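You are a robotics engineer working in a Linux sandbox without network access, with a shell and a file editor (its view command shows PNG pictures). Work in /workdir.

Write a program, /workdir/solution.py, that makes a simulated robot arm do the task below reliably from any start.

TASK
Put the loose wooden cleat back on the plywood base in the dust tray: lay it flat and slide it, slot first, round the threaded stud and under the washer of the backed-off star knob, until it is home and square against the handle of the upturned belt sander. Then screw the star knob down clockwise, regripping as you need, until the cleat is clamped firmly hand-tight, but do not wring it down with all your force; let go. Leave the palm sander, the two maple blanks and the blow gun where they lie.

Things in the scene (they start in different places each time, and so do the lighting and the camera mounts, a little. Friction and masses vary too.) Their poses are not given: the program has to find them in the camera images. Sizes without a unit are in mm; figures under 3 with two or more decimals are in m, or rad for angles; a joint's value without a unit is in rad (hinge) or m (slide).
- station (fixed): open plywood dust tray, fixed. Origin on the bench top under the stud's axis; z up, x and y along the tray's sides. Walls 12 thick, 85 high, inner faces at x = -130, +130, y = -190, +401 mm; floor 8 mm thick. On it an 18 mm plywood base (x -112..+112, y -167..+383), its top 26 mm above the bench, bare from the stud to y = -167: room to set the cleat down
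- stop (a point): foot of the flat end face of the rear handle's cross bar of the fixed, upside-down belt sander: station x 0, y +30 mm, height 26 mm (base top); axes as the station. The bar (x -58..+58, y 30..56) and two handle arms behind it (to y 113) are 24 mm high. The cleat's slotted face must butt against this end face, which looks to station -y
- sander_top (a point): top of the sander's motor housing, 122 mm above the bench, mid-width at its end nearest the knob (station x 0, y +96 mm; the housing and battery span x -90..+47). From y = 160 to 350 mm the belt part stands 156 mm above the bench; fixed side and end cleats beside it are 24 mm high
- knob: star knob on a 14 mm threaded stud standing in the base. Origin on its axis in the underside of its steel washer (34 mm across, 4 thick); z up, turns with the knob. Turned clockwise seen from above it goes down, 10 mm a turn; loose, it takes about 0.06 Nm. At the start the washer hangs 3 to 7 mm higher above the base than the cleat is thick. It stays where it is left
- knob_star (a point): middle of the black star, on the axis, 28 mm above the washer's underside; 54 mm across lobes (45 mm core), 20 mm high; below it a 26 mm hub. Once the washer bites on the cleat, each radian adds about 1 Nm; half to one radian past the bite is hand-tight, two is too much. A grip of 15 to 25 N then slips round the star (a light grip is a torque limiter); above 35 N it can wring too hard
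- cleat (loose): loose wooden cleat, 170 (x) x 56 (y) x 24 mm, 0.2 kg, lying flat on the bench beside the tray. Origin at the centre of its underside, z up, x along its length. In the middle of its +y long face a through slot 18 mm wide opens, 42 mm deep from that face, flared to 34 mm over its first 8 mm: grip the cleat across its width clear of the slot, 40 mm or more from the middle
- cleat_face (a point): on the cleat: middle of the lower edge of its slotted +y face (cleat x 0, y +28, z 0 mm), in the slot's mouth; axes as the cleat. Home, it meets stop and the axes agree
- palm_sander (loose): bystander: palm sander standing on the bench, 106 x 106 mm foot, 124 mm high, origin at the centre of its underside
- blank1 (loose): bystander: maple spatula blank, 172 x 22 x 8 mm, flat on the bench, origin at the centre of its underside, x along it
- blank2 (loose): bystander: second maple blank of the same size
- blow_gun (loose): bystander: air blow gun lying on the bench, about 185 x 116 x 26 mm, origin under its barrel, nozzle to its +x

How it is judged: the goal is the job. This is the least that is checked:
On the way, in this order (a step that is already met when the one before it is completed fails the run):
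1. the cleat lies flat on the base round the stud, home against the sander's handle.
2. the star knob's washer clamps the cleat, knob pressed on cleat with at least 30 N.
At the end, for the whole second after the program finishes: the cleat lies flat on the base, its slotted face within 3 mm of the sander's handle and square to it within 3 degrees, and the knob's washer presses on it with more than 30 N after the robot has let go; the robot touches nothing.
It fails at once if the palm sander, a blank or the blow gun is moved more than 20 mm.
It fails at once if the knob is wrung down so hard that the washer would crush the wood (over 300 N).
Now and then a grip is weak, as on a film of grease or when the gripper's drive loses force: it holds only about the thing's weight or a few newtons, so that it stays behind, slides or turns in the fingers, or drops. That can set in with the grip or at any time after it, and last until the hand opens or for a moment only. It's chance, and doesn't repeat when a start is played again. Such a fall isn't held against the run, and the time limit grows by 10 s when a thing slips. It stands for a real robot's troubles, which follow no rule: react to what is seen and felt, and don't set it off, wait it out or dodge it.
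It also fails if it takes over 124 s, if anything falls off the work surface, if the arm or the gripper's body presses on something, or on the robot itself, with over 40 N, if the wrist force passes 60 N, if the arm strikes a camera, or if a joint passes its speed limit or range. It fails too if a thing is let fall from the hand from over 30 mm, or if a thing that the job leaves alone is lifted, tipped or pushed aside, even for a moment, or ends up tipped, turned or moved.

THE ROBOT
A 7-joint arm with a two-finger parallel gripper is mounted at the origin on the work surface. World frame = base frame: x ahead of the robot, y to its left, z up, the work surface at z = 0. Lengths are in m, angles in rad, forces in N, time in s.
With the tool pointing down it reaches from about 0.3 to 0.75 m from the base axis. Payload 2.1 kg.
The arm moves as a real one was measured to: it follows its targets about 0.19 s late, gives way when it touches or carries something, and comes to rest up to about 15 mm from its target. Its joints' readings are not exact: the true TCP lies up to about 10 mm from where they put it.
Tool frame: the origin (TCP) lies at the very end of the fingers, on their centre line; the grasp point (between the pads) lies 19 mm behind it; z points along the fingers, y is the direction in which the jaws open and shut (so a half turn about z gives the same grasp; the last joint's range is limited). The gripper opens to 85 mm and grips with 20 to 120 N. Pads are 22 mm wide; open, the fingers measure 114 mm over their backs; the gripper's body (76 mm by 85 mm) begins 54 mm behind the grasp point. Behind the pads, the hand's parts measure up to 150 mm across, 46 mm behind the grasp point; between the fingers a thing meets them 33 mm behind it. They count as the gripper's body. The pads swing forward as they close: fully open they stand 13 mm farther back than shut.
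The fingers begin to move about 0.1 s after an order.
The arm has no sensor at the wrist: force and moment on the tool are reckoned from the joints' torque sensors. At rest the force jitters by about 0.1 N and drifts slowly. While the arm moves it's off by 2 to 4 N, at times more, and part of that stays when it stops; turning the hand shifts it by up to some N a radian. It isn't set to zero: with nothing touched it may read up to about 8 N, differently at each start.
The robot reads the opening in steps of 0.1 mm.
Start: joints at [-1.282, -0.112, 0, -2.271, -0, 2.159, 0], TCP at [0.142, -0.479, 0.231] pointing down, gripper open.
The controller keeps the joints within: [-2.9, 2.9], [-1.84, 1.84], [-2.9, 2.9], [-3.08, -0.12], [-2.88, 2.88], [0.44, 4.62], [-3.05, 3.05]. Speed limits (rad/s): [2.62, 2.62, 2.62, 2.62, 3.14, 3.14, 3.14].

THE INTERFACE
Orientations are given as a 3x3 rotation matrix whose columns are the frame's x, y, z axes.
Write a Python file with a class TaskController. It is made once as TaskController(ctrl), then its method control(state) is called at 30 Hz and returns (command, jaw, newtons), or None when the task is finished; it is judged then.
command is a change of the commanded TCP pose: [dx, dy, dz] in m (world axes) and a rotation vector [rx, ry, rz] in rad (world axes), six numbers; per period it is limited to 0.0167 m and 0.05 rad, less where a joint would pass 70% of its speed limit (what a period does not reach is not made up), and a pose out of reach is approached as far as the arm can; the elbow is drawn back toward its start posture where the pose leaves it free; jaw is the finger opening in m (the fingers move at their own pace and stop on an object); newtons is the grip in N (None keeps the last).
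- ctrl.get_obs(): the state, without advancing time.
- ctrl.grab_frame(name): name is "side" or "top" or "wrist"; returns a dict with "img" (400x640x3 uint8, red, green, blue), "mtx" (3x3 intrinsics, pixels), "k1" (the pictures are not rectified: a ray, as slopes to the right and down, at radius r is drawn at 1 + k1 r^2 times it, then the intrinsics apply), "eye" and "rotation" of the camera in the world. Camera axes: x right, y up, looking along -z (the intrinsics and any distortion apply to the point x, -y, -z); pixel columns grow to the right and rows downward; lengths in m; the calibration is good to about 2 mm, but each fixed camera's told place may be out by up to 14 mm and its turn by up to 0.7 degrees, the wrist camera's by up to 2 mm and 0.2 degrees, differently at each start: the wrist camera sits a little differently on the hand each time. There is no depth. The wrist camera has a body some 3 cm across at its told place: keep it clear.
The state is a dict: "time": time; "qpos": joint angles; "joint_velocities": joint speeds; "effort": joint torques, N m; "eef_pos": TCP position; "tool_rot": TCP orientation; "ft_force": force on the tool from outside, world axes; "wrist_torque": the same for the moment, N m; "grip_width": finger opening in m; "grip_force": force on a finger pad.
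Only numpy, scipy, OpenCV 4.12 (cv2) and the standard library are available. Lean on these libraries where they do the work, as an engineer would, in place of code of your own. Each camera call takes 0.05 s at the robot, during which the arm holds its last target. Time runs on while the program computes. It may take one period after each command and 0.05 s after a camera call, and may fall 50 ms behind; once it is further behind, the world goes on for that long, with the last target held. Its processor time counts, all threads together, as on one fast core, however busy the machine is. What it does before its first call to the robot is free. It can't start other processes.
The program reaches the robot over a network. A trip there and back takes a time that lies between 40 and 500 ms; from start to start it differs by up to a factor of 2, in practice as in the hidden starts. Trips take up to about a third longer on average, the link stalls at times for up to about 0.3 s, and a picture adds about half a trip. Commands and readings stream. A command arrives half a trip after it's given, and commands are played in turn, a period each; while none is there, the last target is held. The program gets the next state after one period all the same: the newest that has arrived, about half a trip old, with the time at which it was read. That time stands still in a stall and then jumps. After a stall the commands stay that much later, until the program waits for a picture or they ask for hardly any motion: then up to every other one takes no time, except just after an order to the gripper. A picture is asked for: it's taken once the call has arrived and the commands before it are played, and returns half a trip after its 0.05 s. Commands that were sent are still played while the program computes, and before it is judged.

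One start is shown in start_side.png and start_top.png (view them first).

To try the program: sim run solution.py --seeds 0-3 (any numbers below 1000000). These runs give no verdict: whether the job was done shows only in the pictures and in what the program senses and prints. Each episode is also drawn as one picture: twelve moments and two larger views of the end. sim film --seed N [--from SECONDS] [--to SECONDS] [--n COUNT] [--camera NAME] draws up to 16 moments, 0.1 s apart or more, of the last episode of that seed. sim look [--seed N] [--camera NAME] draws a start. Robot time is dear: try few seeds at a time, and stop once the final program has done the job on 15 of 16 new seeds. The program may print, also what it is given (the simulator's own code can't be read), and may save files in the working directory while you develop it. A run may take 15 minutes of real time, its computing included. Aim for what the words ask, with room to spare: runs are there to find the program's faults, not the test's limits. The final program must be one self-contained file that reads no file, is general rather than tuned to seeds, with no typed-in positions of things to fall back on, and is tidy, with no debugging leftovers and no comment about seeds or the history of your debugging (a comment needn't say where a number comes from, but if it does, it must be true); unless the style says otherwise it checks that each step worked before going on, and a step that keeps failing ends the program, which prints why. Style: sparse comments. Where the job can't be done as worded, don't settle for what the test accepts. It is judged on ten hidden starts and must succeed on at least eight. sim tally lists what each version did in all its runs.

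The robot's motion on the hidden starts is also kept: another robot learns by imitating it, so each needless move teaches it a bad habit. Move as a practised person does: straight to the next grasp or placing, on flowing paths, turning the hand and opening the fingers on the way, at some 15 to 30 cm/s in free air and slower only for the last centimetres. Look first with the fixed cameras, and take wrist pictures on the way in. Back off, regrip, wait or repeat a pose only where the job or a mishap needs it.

```bash
cd /workdir; ls -la; sim --help; nproc; python3 -c "import cv2,scipy,numpy;print(cv2.__version__,scipy.__version__,numpy.__version__)"; pip list 2>/dev/null
```

View /workdir/start_side.png

View /workdir/start_top.png

```text
total 632
drwxr-xr-x  3 agent agent   4096 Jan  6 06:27 .
drwxr-xr-x 23 root  root    4096 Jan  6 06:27 ..
drwxr-xr-x  2 agent agent   4096 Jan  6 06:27 pics
-rw-r--r--  1 agent agent 295819 Jan  1  1970 start_side.png
-rw-r--r--  1 agent agent 333572 Jan  1  1970 start_top.png
usage: sim [-h] {run,look,film,tally} ...

positional arguments:
  {run,look,film,tally}

options:
  -h, --help            show this help message and exit
4
4.12.0 1.16.1 2.3.5
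```

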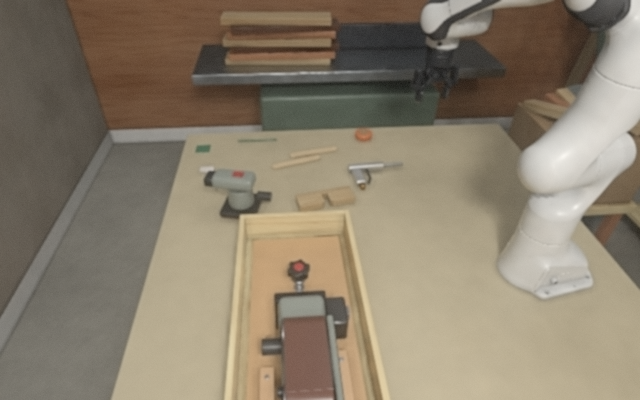

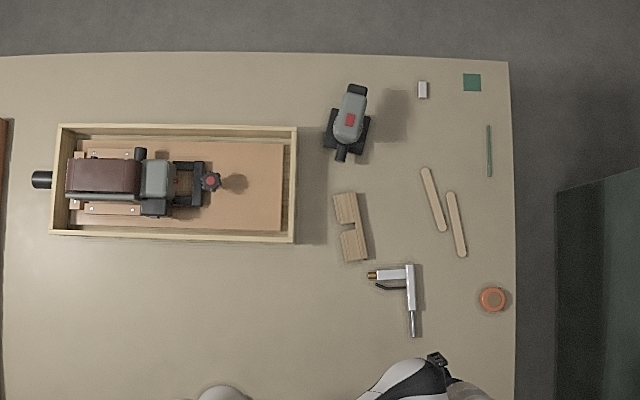

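```bash
cd /workdir; for c in run look film tally; do sim $c --help; done; ls pics; sim look --seed 1; sim look --seed 2 --camera wrist; ls -la . pics
```

```text
usage: sim run [-h] [--seeds SEEDS] [--film] program

positional arguments:
  program

options:
  -h, --help     show this help message and exit
  --seeds SEEDS
  --film
usage: sim look [-h] [--seed SEED] [--camera CAMERA]

options:
  -h, --help       show this help message and exit
  --seed SEED
  --camera CAMERA
usage: sim film [-h] [--seed SEED] [--from START] [--to STOP] [--n N]
                [--camera CAMERA]

options:
  -h, --help       show this help message and exit
  --seed SEED
  --from START
  --to STOP
  --n N
  --camera CAMERA
usage: sim tally [-h] [program]

positional arguments:
  program

options:
  -h, --help  show this help message and exit
picture: /workdir/pics/look_1.png
picture: /workdir/pics/look_2.png
.:
total 632
drwxr-xr-x  3 agent agent   4096 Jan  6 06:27 .
drwxr-xr-x 23 root  root    4096 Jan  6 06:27 ..
drwxr-xr-x  2 agent agent   4096 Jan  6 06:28 pics
-rw-r--r--  1 agent agent 295819 Jan  1  1970 start_side.png
-rw-r--r--  1 agent agent 333572 Jan  1  1970 start_top.png

pics:
total 648
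drwxr-xr-x 2 agent agent   4096 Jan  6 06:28 .
drwxr-xr-x 3 agent agent   4096 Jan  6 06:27 ..
-rw-r--r-- 1 agent agent 304839 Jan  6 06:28 look_1.png
-rw-r--r-- 1 agent agent 344603 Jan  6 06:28 look_2.png
```

View /workdir/pics/look_1.png

View /workdir/pics/look_2.png

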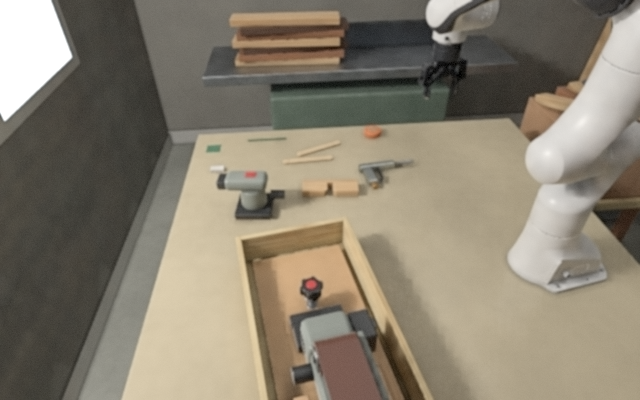

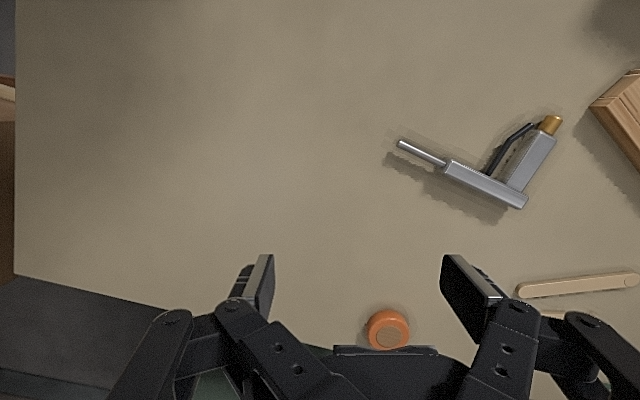

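```bash
cd /workdir; mkdir -p data; cat > grab.py <<'E'
import numpy as np, pickle, os, time
class TaskController:
    def __init__(s, ctrl):
        s.c=ctrl
        d={n:ctrl.grab_frame(n) for n in ('top','side','wrist')}
        d['obs']=ctrl.get_obs()
        k=len([f for f in os.listdir('/workdir/data') if f.startswith('s')])
        pickle.dump(d,open('/workdir/data/s%d_%d.pkl'%(k,int(d['top']['img'].sum())%1000),'wb'))
        np.set_printoptions(precision=4,suppress=True)
        if k<1:
          for n in ('top','side','wrist'): print(n,{a:b for a,b in d[n].items() if a!='img'})
          print(d['obs'])
        print(k,d['obs']['time'])
    def control(s,st): return None
E
time sim run grab.py --seeds 0-0; sim run grab.py --seeds 1-11;  ls data pics
```

```text
seed 0: ran (2.5 s)
  peaks (forces smoothed over 0.04 s; joint_speed as a share of its limit): {'wrist_N': 0.06, 'joint_speed': 0.0}
  printed:
    top {'mtx': array([[491.8265,   0.    , 315.985 ],
           [  0.    , 491.8265, 199.009 ],
           [  0.    ,   0.    ,   1.    ]]), 'k1': -0.15612701794815928, 'eye': array([ 0.391 , -0.2094,  1.2307]), 'rotation': array([[-0.013 ,  0.9911, -0.1327],
           [-0.9999, -0.0127,  0.003 ],
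           [ 0.0013,  0.1327,  0.9912]])}
    side {'mtx': array([[432.2409,   0.    , 317.0934],
           [  0.    , 432.2409, 196.9319],
           [  0.    ,   0.    ,   1.    ]]), 'k1': -0.0021687516334335105, 'eye': array([0.591 , 0.6922, 0.7875]), 'rotation': array([[-0.9989, -0.0069,  0.0454],
           [ 0.0402, -0.6125,  0.7895],
           [ 0.0224,  0.7905,  0.6121]])}
    wrist {'mtx': array([[285.2405,   0.    , 319.1348],
           [  0.    , 285.2405, 199.7142],
           [  0.    ,   0.    ,   1.    ]]), 'k1': 0.012198040589452562, 'eye': array([ 0.1022, -0.4117,  0.3735]), 'rotation': array([[ 0.9586, -0.2718, -0.0853],
           [ 0.2849,  0.9137,  0.2899],
           [-0.0009, -0.3022,  0.9532]])}
    {'time': 1.0917, 'qpos': array([-1.282 , -0.1127,  0.0002, -2.2702,  0.    ,  2.1595,  0.    ]), 'joint_velocities': array([ 0.0008, -0.0003,  0.0015, -0.0029,  0.0001,  0.0006, -0.001 ]), 'effort': array([ -1.3019, -28.3733,  -1.3994,  24.6833,   0.4043,   2.9543,
             0.0357]), 'eef_pos': array([ 0.1426, -0.4797,  0.2322]), 'tool_rot': array([[ 0.285 , -0.9585,  0.0006],
           [-0.9585, -0.285 , -0.0019],
           [ 0.002 ,  0.    , -1.    ]]), 'ft_force': array([ 2.0141,  1.8339, -3.3793]), 'wrist_torque': array([ 0.2838, -0.1771,  0.0682]), 'grip_force': 0.0, 'grip_width': 0.085422}
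    0 1.0917
1 run
seed 1: ran (2.66 s)
  peaks (forces smoothed over 0.04 s; joint_speed as a share of its limit): {'wrist_N': 0.06, 'joint_speed': 0.0}
  printed:
    1 1.2
seed 2: ran (2.88 s)
  peaks (forces smoothed over 0.04 s; joint_speed as a share of its limit): {'wrist_N': 0.06, 'joint_speed': 0.0}
  printed:
    2 1.3667
seed 3: ran (2.37 s)
  peaks (forces smoothed over 0.04 s; joint_speed as a share of its limit): {'wrist_N': 0.06, 'joint_speed': 0.0}
  printed:
    3 0.9667
seed 4: ran (2.34 s)
  peaks (forces smoothed over 0.04 s; joint_speed as a share of its limit): {'wrist_N': 0.06, 'joint_speed': 0.0}
  printed:
    4 0.95
seed 5: ran (2.46 s)
  peaks (forces smoothed over 0.04 s; joint_speed as a share of its limit): {'wrist_N': 0.06, 'joint_speed': 0.0}
  printed:
    5 1.0583
seed 6: ran (2.98 s)
  peaks (forces smoothed over 0.04 s; joint_speed as a share of its limit): {'wrist_N': 0.06, 'joint_speed': 0.0}
  printed:
    6 1.5333
seed 7: ran (2.7 s)
  peaks (forces smoothed over 0.04 s; joint_speed as a share of its limit): {'wrist_N': 0.06, 'joint_speed': 0.0}
  printed:
    7 1.275
seed 8: ran (2.99 s)
  peaks (forces smoothed over 0.04 s; joint_speed as a share of its limit): {'wrist_N': 0.06, 'joint_speed': 0.0}
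  printed:
    8 1.525
seed 9: ran (2.56 s)
  peaks (forces smoothed over 0.04 s; joint_speed as a share of its limit): {'wrist_N': 0.06, 'joint_speed': 0.0}
  printed:
    9 1.125
seed 10: ran (2.35 s)
  peaks (forces smoothed over 0.04 s; joint_speed as a share of its limit): {'wrist_N': 0.06, 'joint_speed': 0.0}
  printed:
    10 0.9083
seed 11: ran (2.54 s)
  peaks (forces smoothed over 0.04 s; joint_speed as a share of its limit): {'wrist_N': 0.06, 'joint_speed': 0.0}
  printed:
    11 1.1333
11 run
data:
s0_284.pkl
s10_386.pkl
s11_146.pkl
s1_943.pkl
s2_251.pkl
s3_73.pkl
s4_757.pkl
s5_85.pkl
s6_960.pkl
s7_542.pkl
s8_68.pkl
s9_727.pkl

pics:
look_1.png
look_2.png

real	0m9.763s
user	0m0.027s
sys	0m0.034s
```

```bash
cd /workdir; cat > mont.py <<'E'
import pickle,glob,cv2,numpy as np
D=[pickle.load(open(glob.glob(f'data/s{i}_*')[0],'rb')) for i in range(12)]
for n in ('top','side'):
    im=np.vstack([np.hstack([D[r*3+c][n]['img'] for c in range(3)]) for r in range(4)])
    cv2.imwrite(f'pics/m_{n}.png',im[...,::-1])
np.set_printoptions(precision=4,suppress=True)
for d in D:
    o=d['obs'];w=d['wrist']
    print(d['top']['eye'],d['top']['mtx'][0,0],d['top']['k1'],o['tool_rot'].T@(w['eye']-o['eef_pos']),(o['tool_rot'].T@w['rotation'])[:,2],w['mtx'][0,0],w['k1'])
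print(o['tool_rot'].T@w['rotation'])
E
python3 mont.py
```

View /workdir/pics/m_top.png

View /workdir/pics/m_side.png

```text
[ 0.391  -0.2094  1.2307] 491.8265174083764 -0.15612701794815928 [-0.0764  0.0194 -0.1415] [-0.3003 -0.0009 -0.9538] 285.24050170171097 0.012198040589452562
[ 0.3636 -0.1958  1.2454] 491.8265174083764 -0.15612701794815928 [-0.0764  0.0194 -0.1415] [-0.3003 -0.0009 -0.9538] 285.24050170171097 0.012198040589452562
[ 0.3821 -0.1827  1.2597] 491.8265174083764 -0.15612701794815928 [-0.0764  0.0194 -0.1415] [-0.3003 -0.0009 -0.9538] 285.24050170171097 0.012198040589452562
[ 0.3942 -0.199   1.2589] 491.8265174083764 -0.15612701794815928 [-0.0764  0.0194 -0.1415] [-0.3003 -0.0009 -0.9538] 285.24050170171097 0.012198040589452562
[ 0.3663 -0.2101  1.2453] 491.8265174083764 -0.15612701794815928 [-0.0764  0.0194 -0.1415] [-0.3003 -0.0009 -0.9538] 285.24050170171097 0.012198040589452562
[ 0.3777 -0.1866  1.2353] 491.8265174083764 -0.15612701794815928 [-0.0764  0.0194 -0.1415] [-0.3003 -0.0009 -0.9538] 285.24050170171097 0.012198040589452562
[ 0.4014 -0.2106  1.2435] 491.8265174083764 -0.15612701794815928 [-0.0764  0.0194 -0.1415] [-0.3003 -0.0009 -0.9538] 285.24050170171097 0.012198040589452562
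[ 0.3584 -0.2095  1.2315] 491.8265174083764 -0.15612701794815928 [-0.0764  0.0194 -0.1415] [-0.3003 -0.0009 -0.9538] 285.24050170171097 0.012198040589452562
[ 0.3996 -0.1938  1.248 ] 491.8265174083764 -0.15612701794815928 [-0.0764  0.0194 -0.1415] [-0.3003 -0.0009 -0.9538] 285.24050170171097 0.012198040589452562
[ 0.3832 -0.1947  1.254 ] 491.8265174083764 -0.15612701794815928 [-0.0764  0.0194 -0.1415] [-0.3003 -0.0009 -0.9538] 285.24050170171097 0.012198040589452562
[ 0.4052 -0.2129  1.2573] 491.8265174083764 -0.15612701794815928 [-0.0764  0.0194 -0.1415] [-0.3003 -0.0009 -0.9538] 285.24050170171097 0.012198040589452562
[ 0.3704 -0.2067  1.2592] 491.8265174083764 -0.15612701794815928 [-0.0764  0.0194 -0.1415] [-0.3003 -0.0009 -0.9538] 285.24050170171097 0.012198040589452562
[[ 0.0001 -0.9538 -0.3003]
 [-1.      0.0002 -0.0009]
 [ 0.0009  0.3003 -0.9538]]
```

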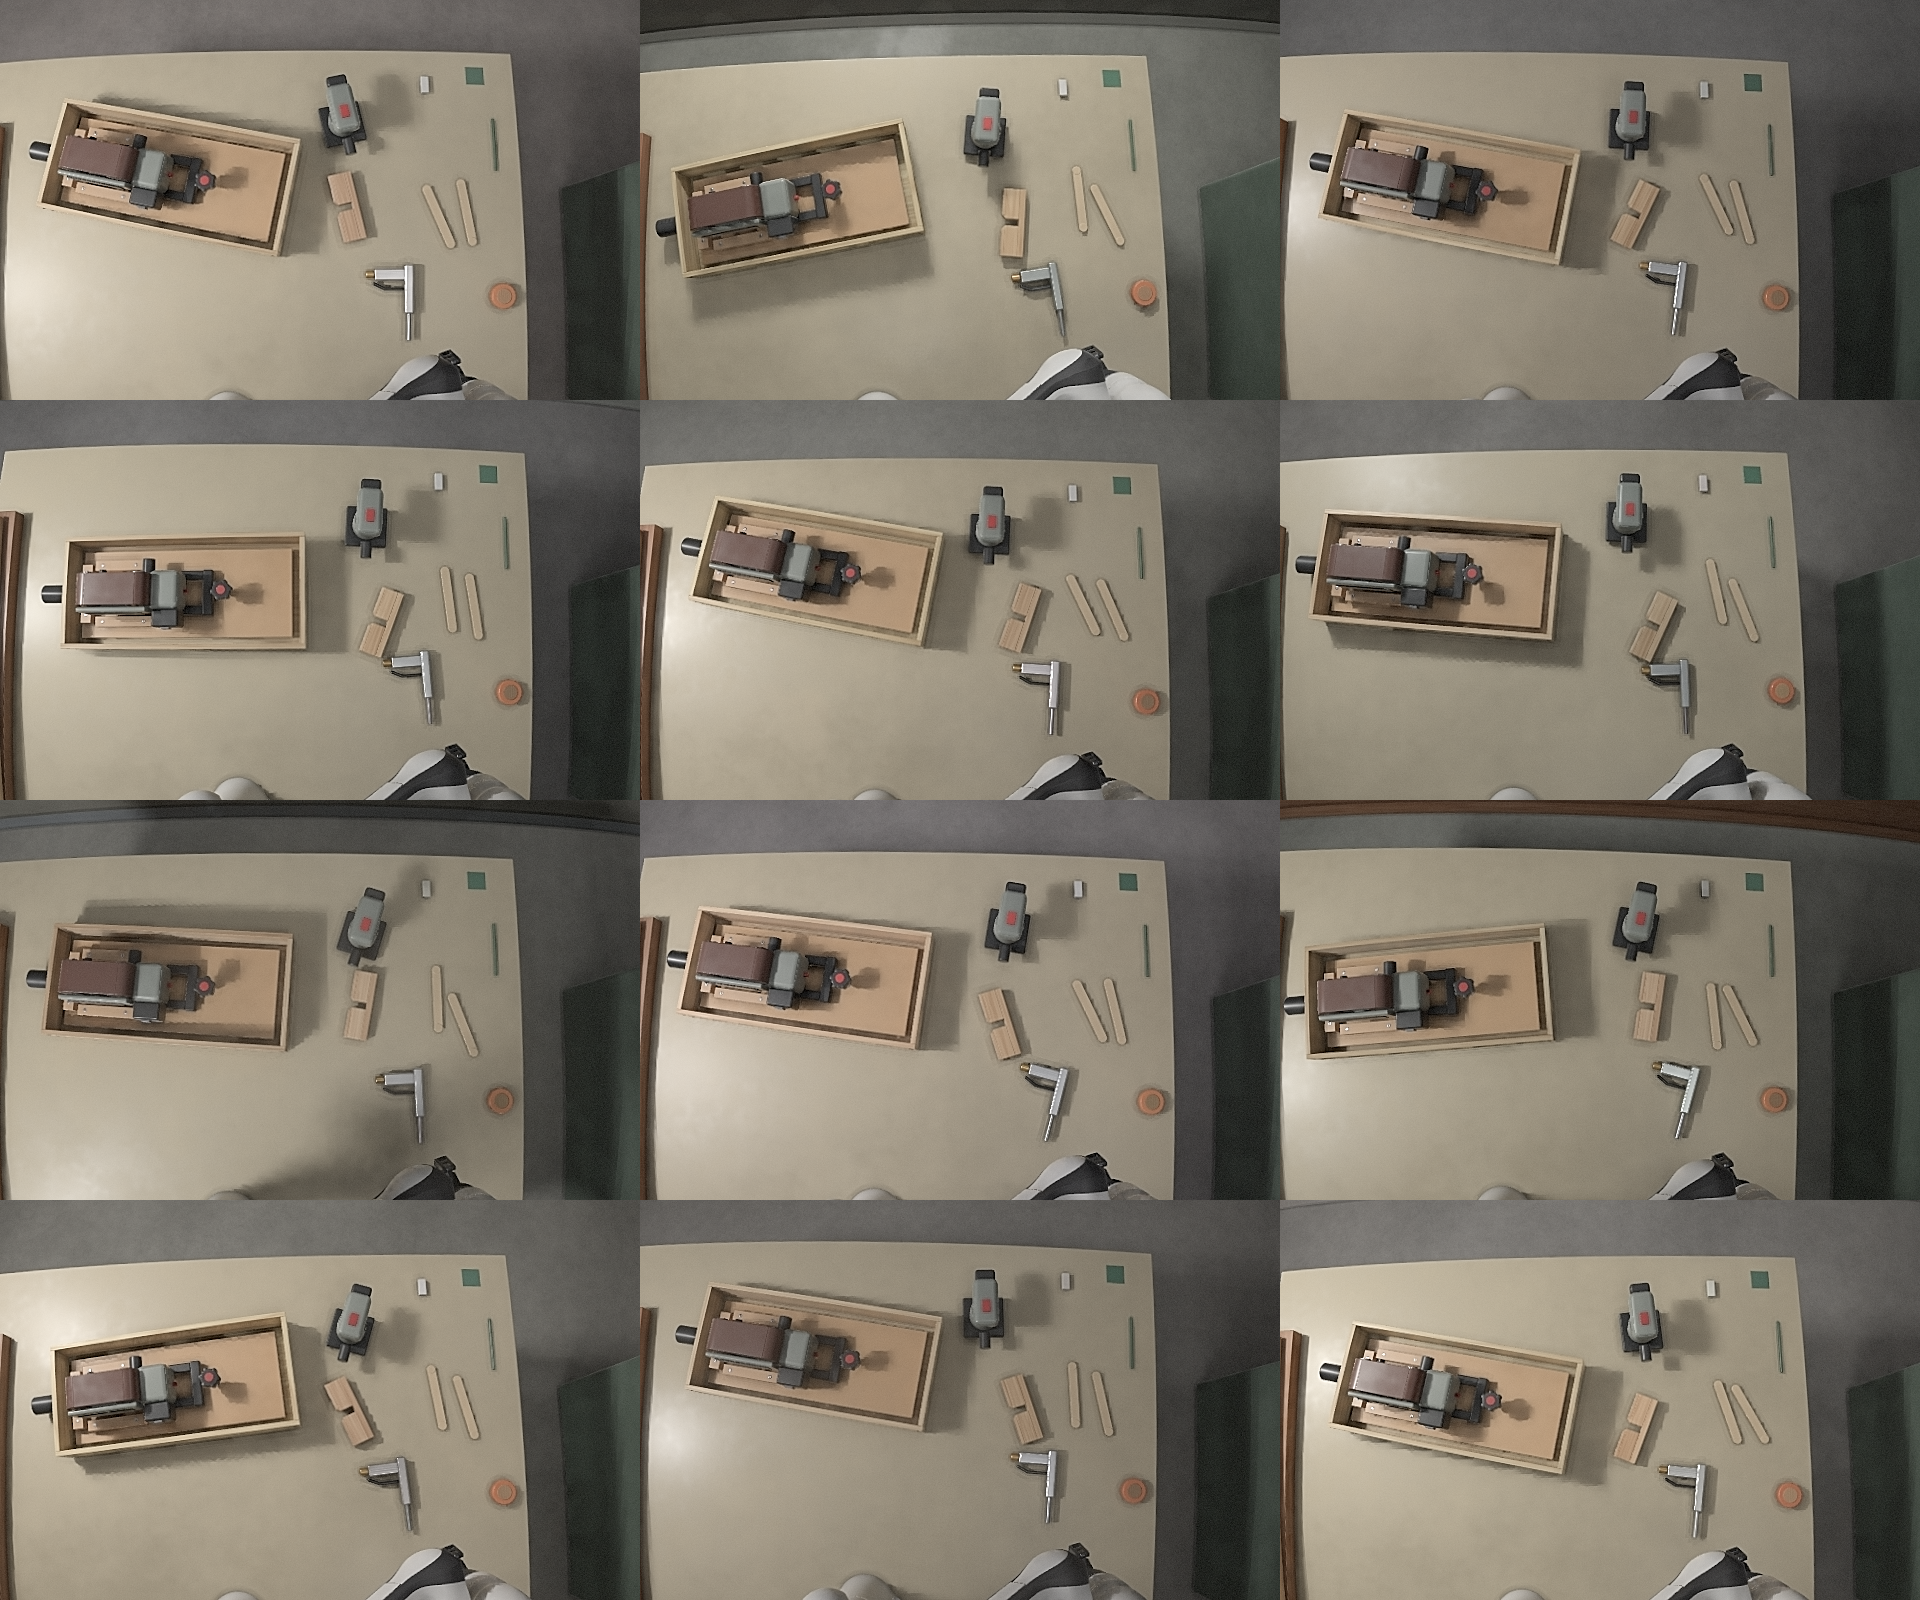

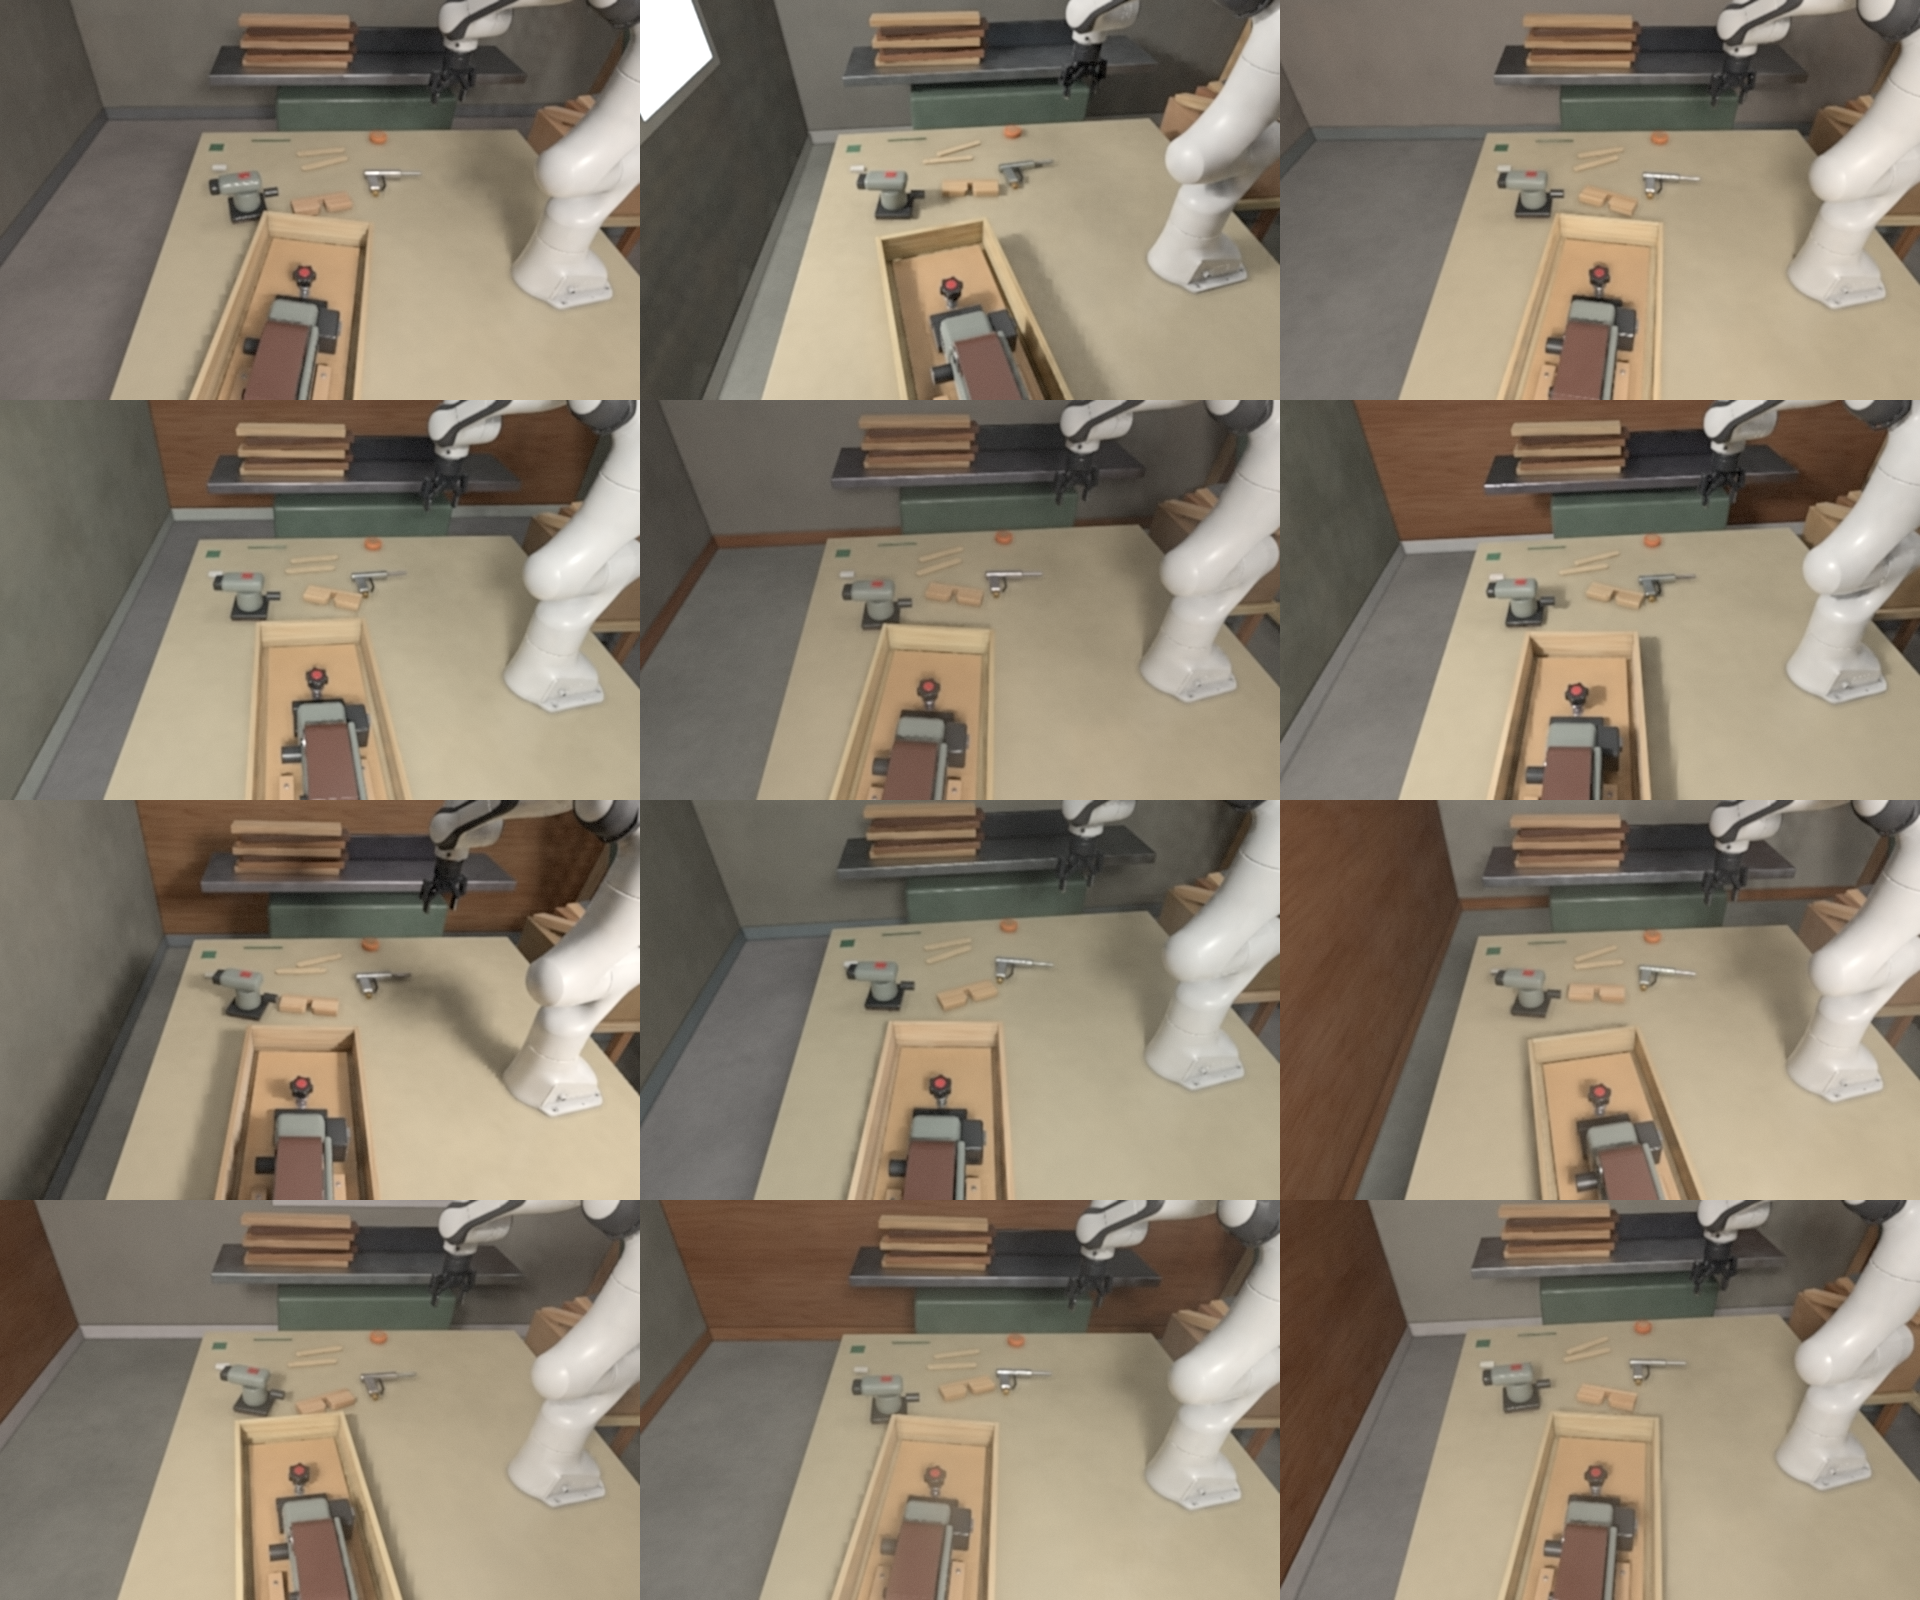

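```bash
cd /workdir; cat > ortho.py <<'E'
import pickle,glob,cv2,numpy as np
D=[pickle.load(open(glob.glob(f'data/s{i}_*')[0],'rb')) for i in range(12)]
def proj(f,P):
    c=(P-f['eye'])@f['rotation'];xy=np.stack([c[...,0],-c[...,1]],-1)/-c[...,2:]
    xy=xy*(1+f['k1']*(xy**2).sum(-1,keepdims=True));return xy*f['mtx'][0,0]+f['mtx'][:2,2]
def ortho(f,z,x0,x1,y0,y1,s):
    X,Y=np.meshgrid(np.arange(x0,x1,s),np.arange(y1,y0,-s));uv=proj(f,np.stack([X,Y,X*0+z],-1)).astype('f')
    return cv2.remap(f['img'],uv,None,cv2.INTER_CUBIC)
im=np.vstack([np.hstack([ortho(D[r*3+c]['top'],.024,.25,.85,-.42,-.1,.001) for c in range(3)]) for r in range(4)])
cv2.imwrite('pics/o.png',im[...,::-1])
cv2.imwrite('pics/o2.png',np.vstack([cv2.resize(D[i]['side']['img'][150:240,190:400,::-1],None,fx=5,fy=5,interpolation=cv2.INTER_CUBIC) for i in (6,8)]))
E
python3 ortho.py
```

View /workdir/pics/o.png

View /workdir/pics/o2.png

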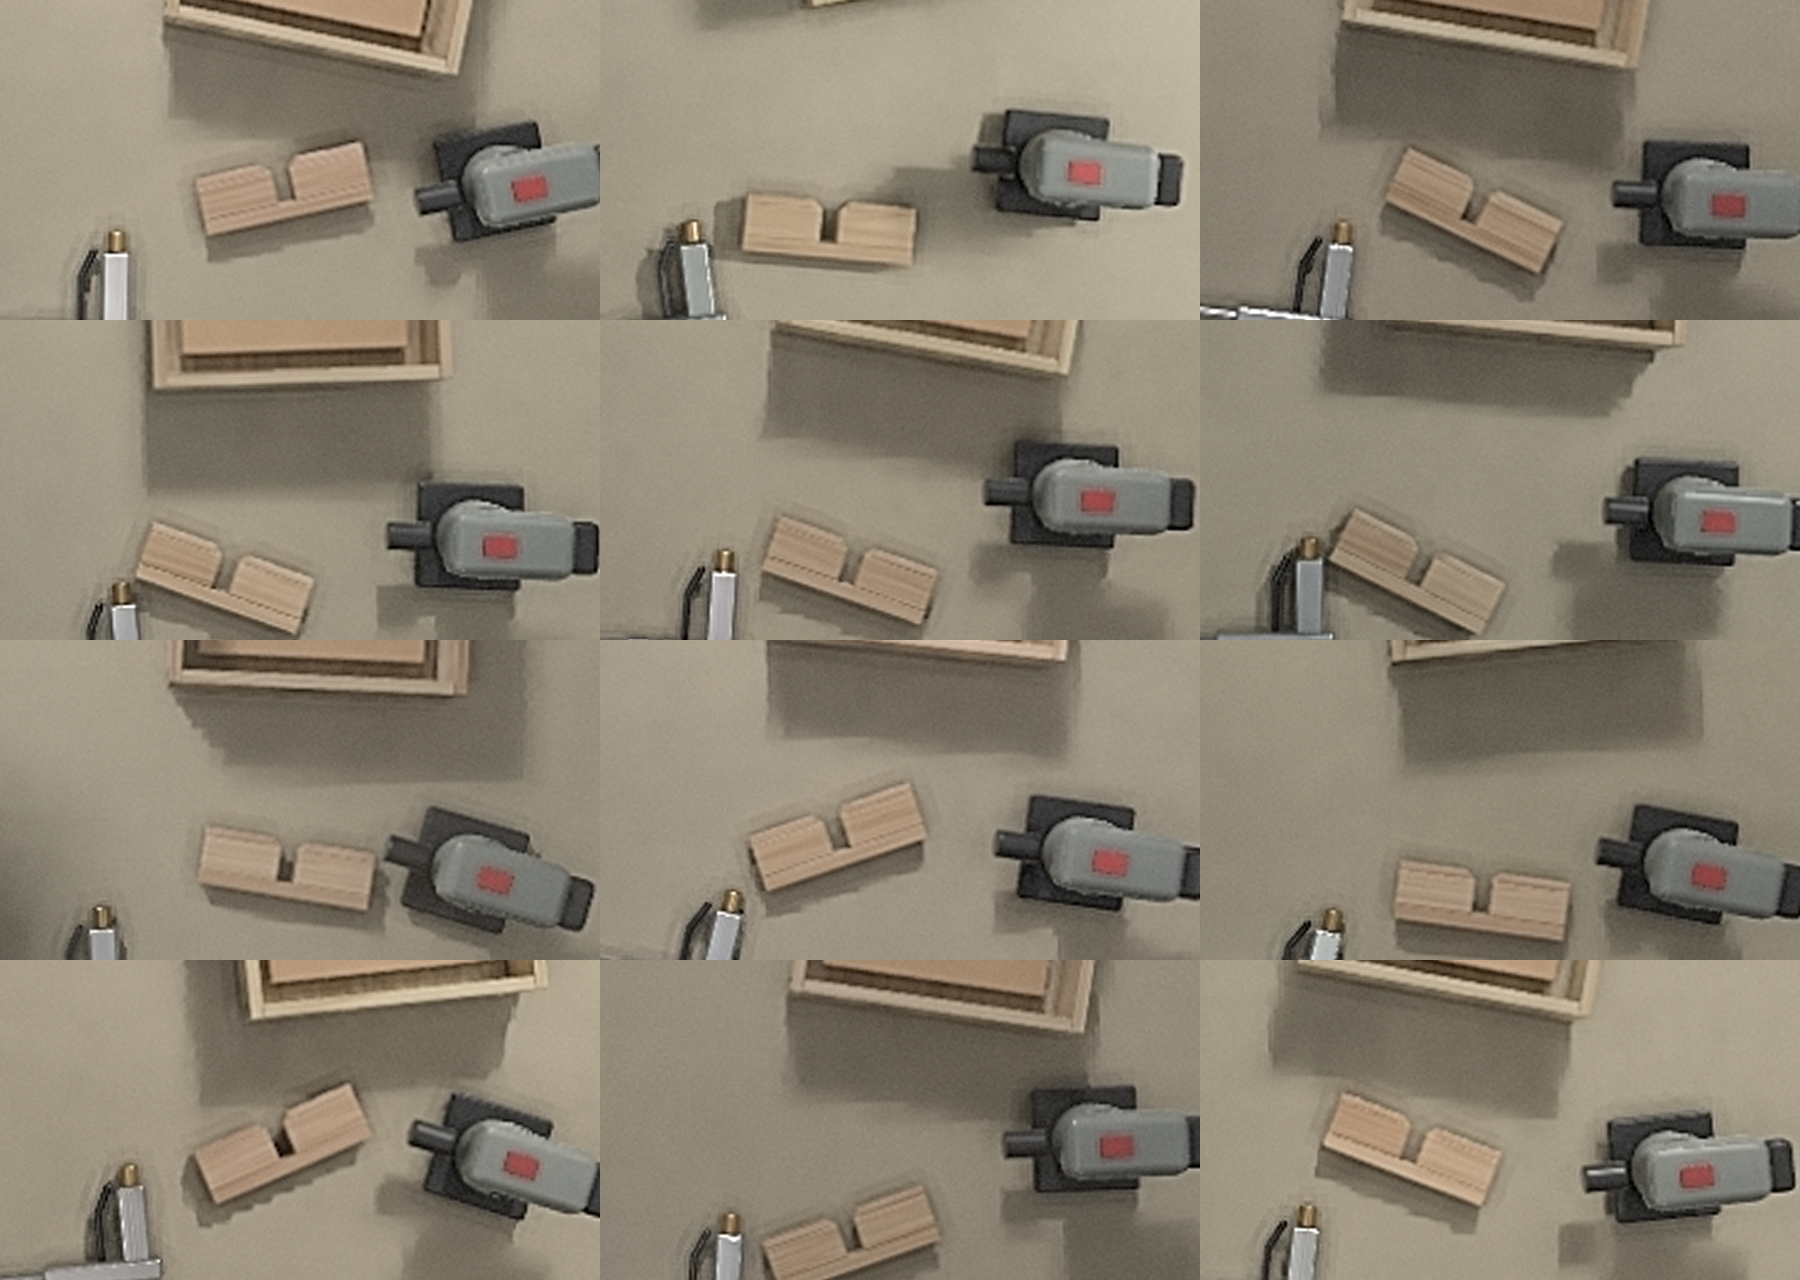

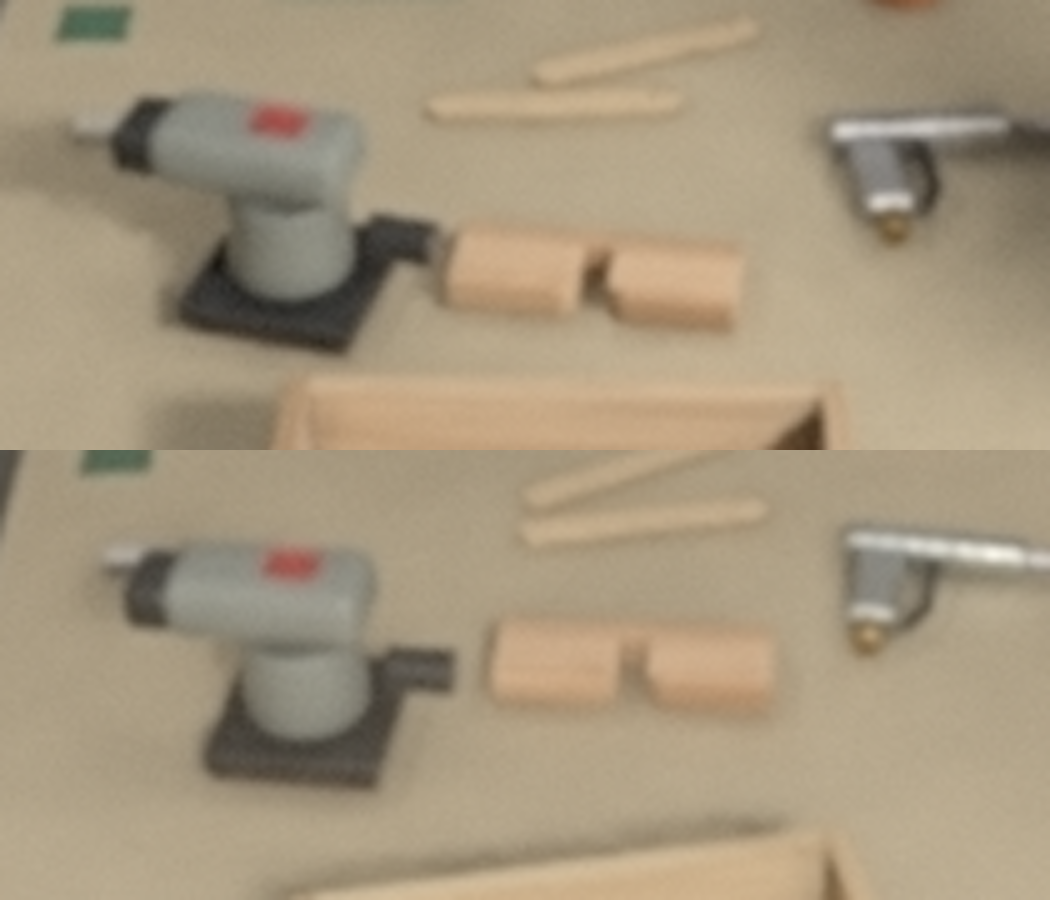

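```bash
cd /workdir; cat > chroma.py <<'E'
from ortho import *
out=[]
for i in (0,1,6,9):
    o=ortho(D[i]['top'],.024,.2,.9,-.5,.55,.002).astype('f')+1
    o=cv2.GaussianBlur(o,(0,0),1)
    a=np.log(o[...,0]/o[...,1]); b=np.log(o[...,1]/o[...,2])
    print(np.median(a),np.median(b))
    out.append(np.vstack([o[...,::-1],np.dstack([a*600]*3),np.dstack([b*600]*3)]))
cv2.imwrite('pics/c.png',np.clip(np.hstack(out),0,255).astype('u1'))
E
python3 chroma.py
```

View /workdir/pics/c.png

```text
0.059345208 0.12980278
0.055423804 0.13695246
0.058569755 0.13171774
0.06602894 0.13782959
```

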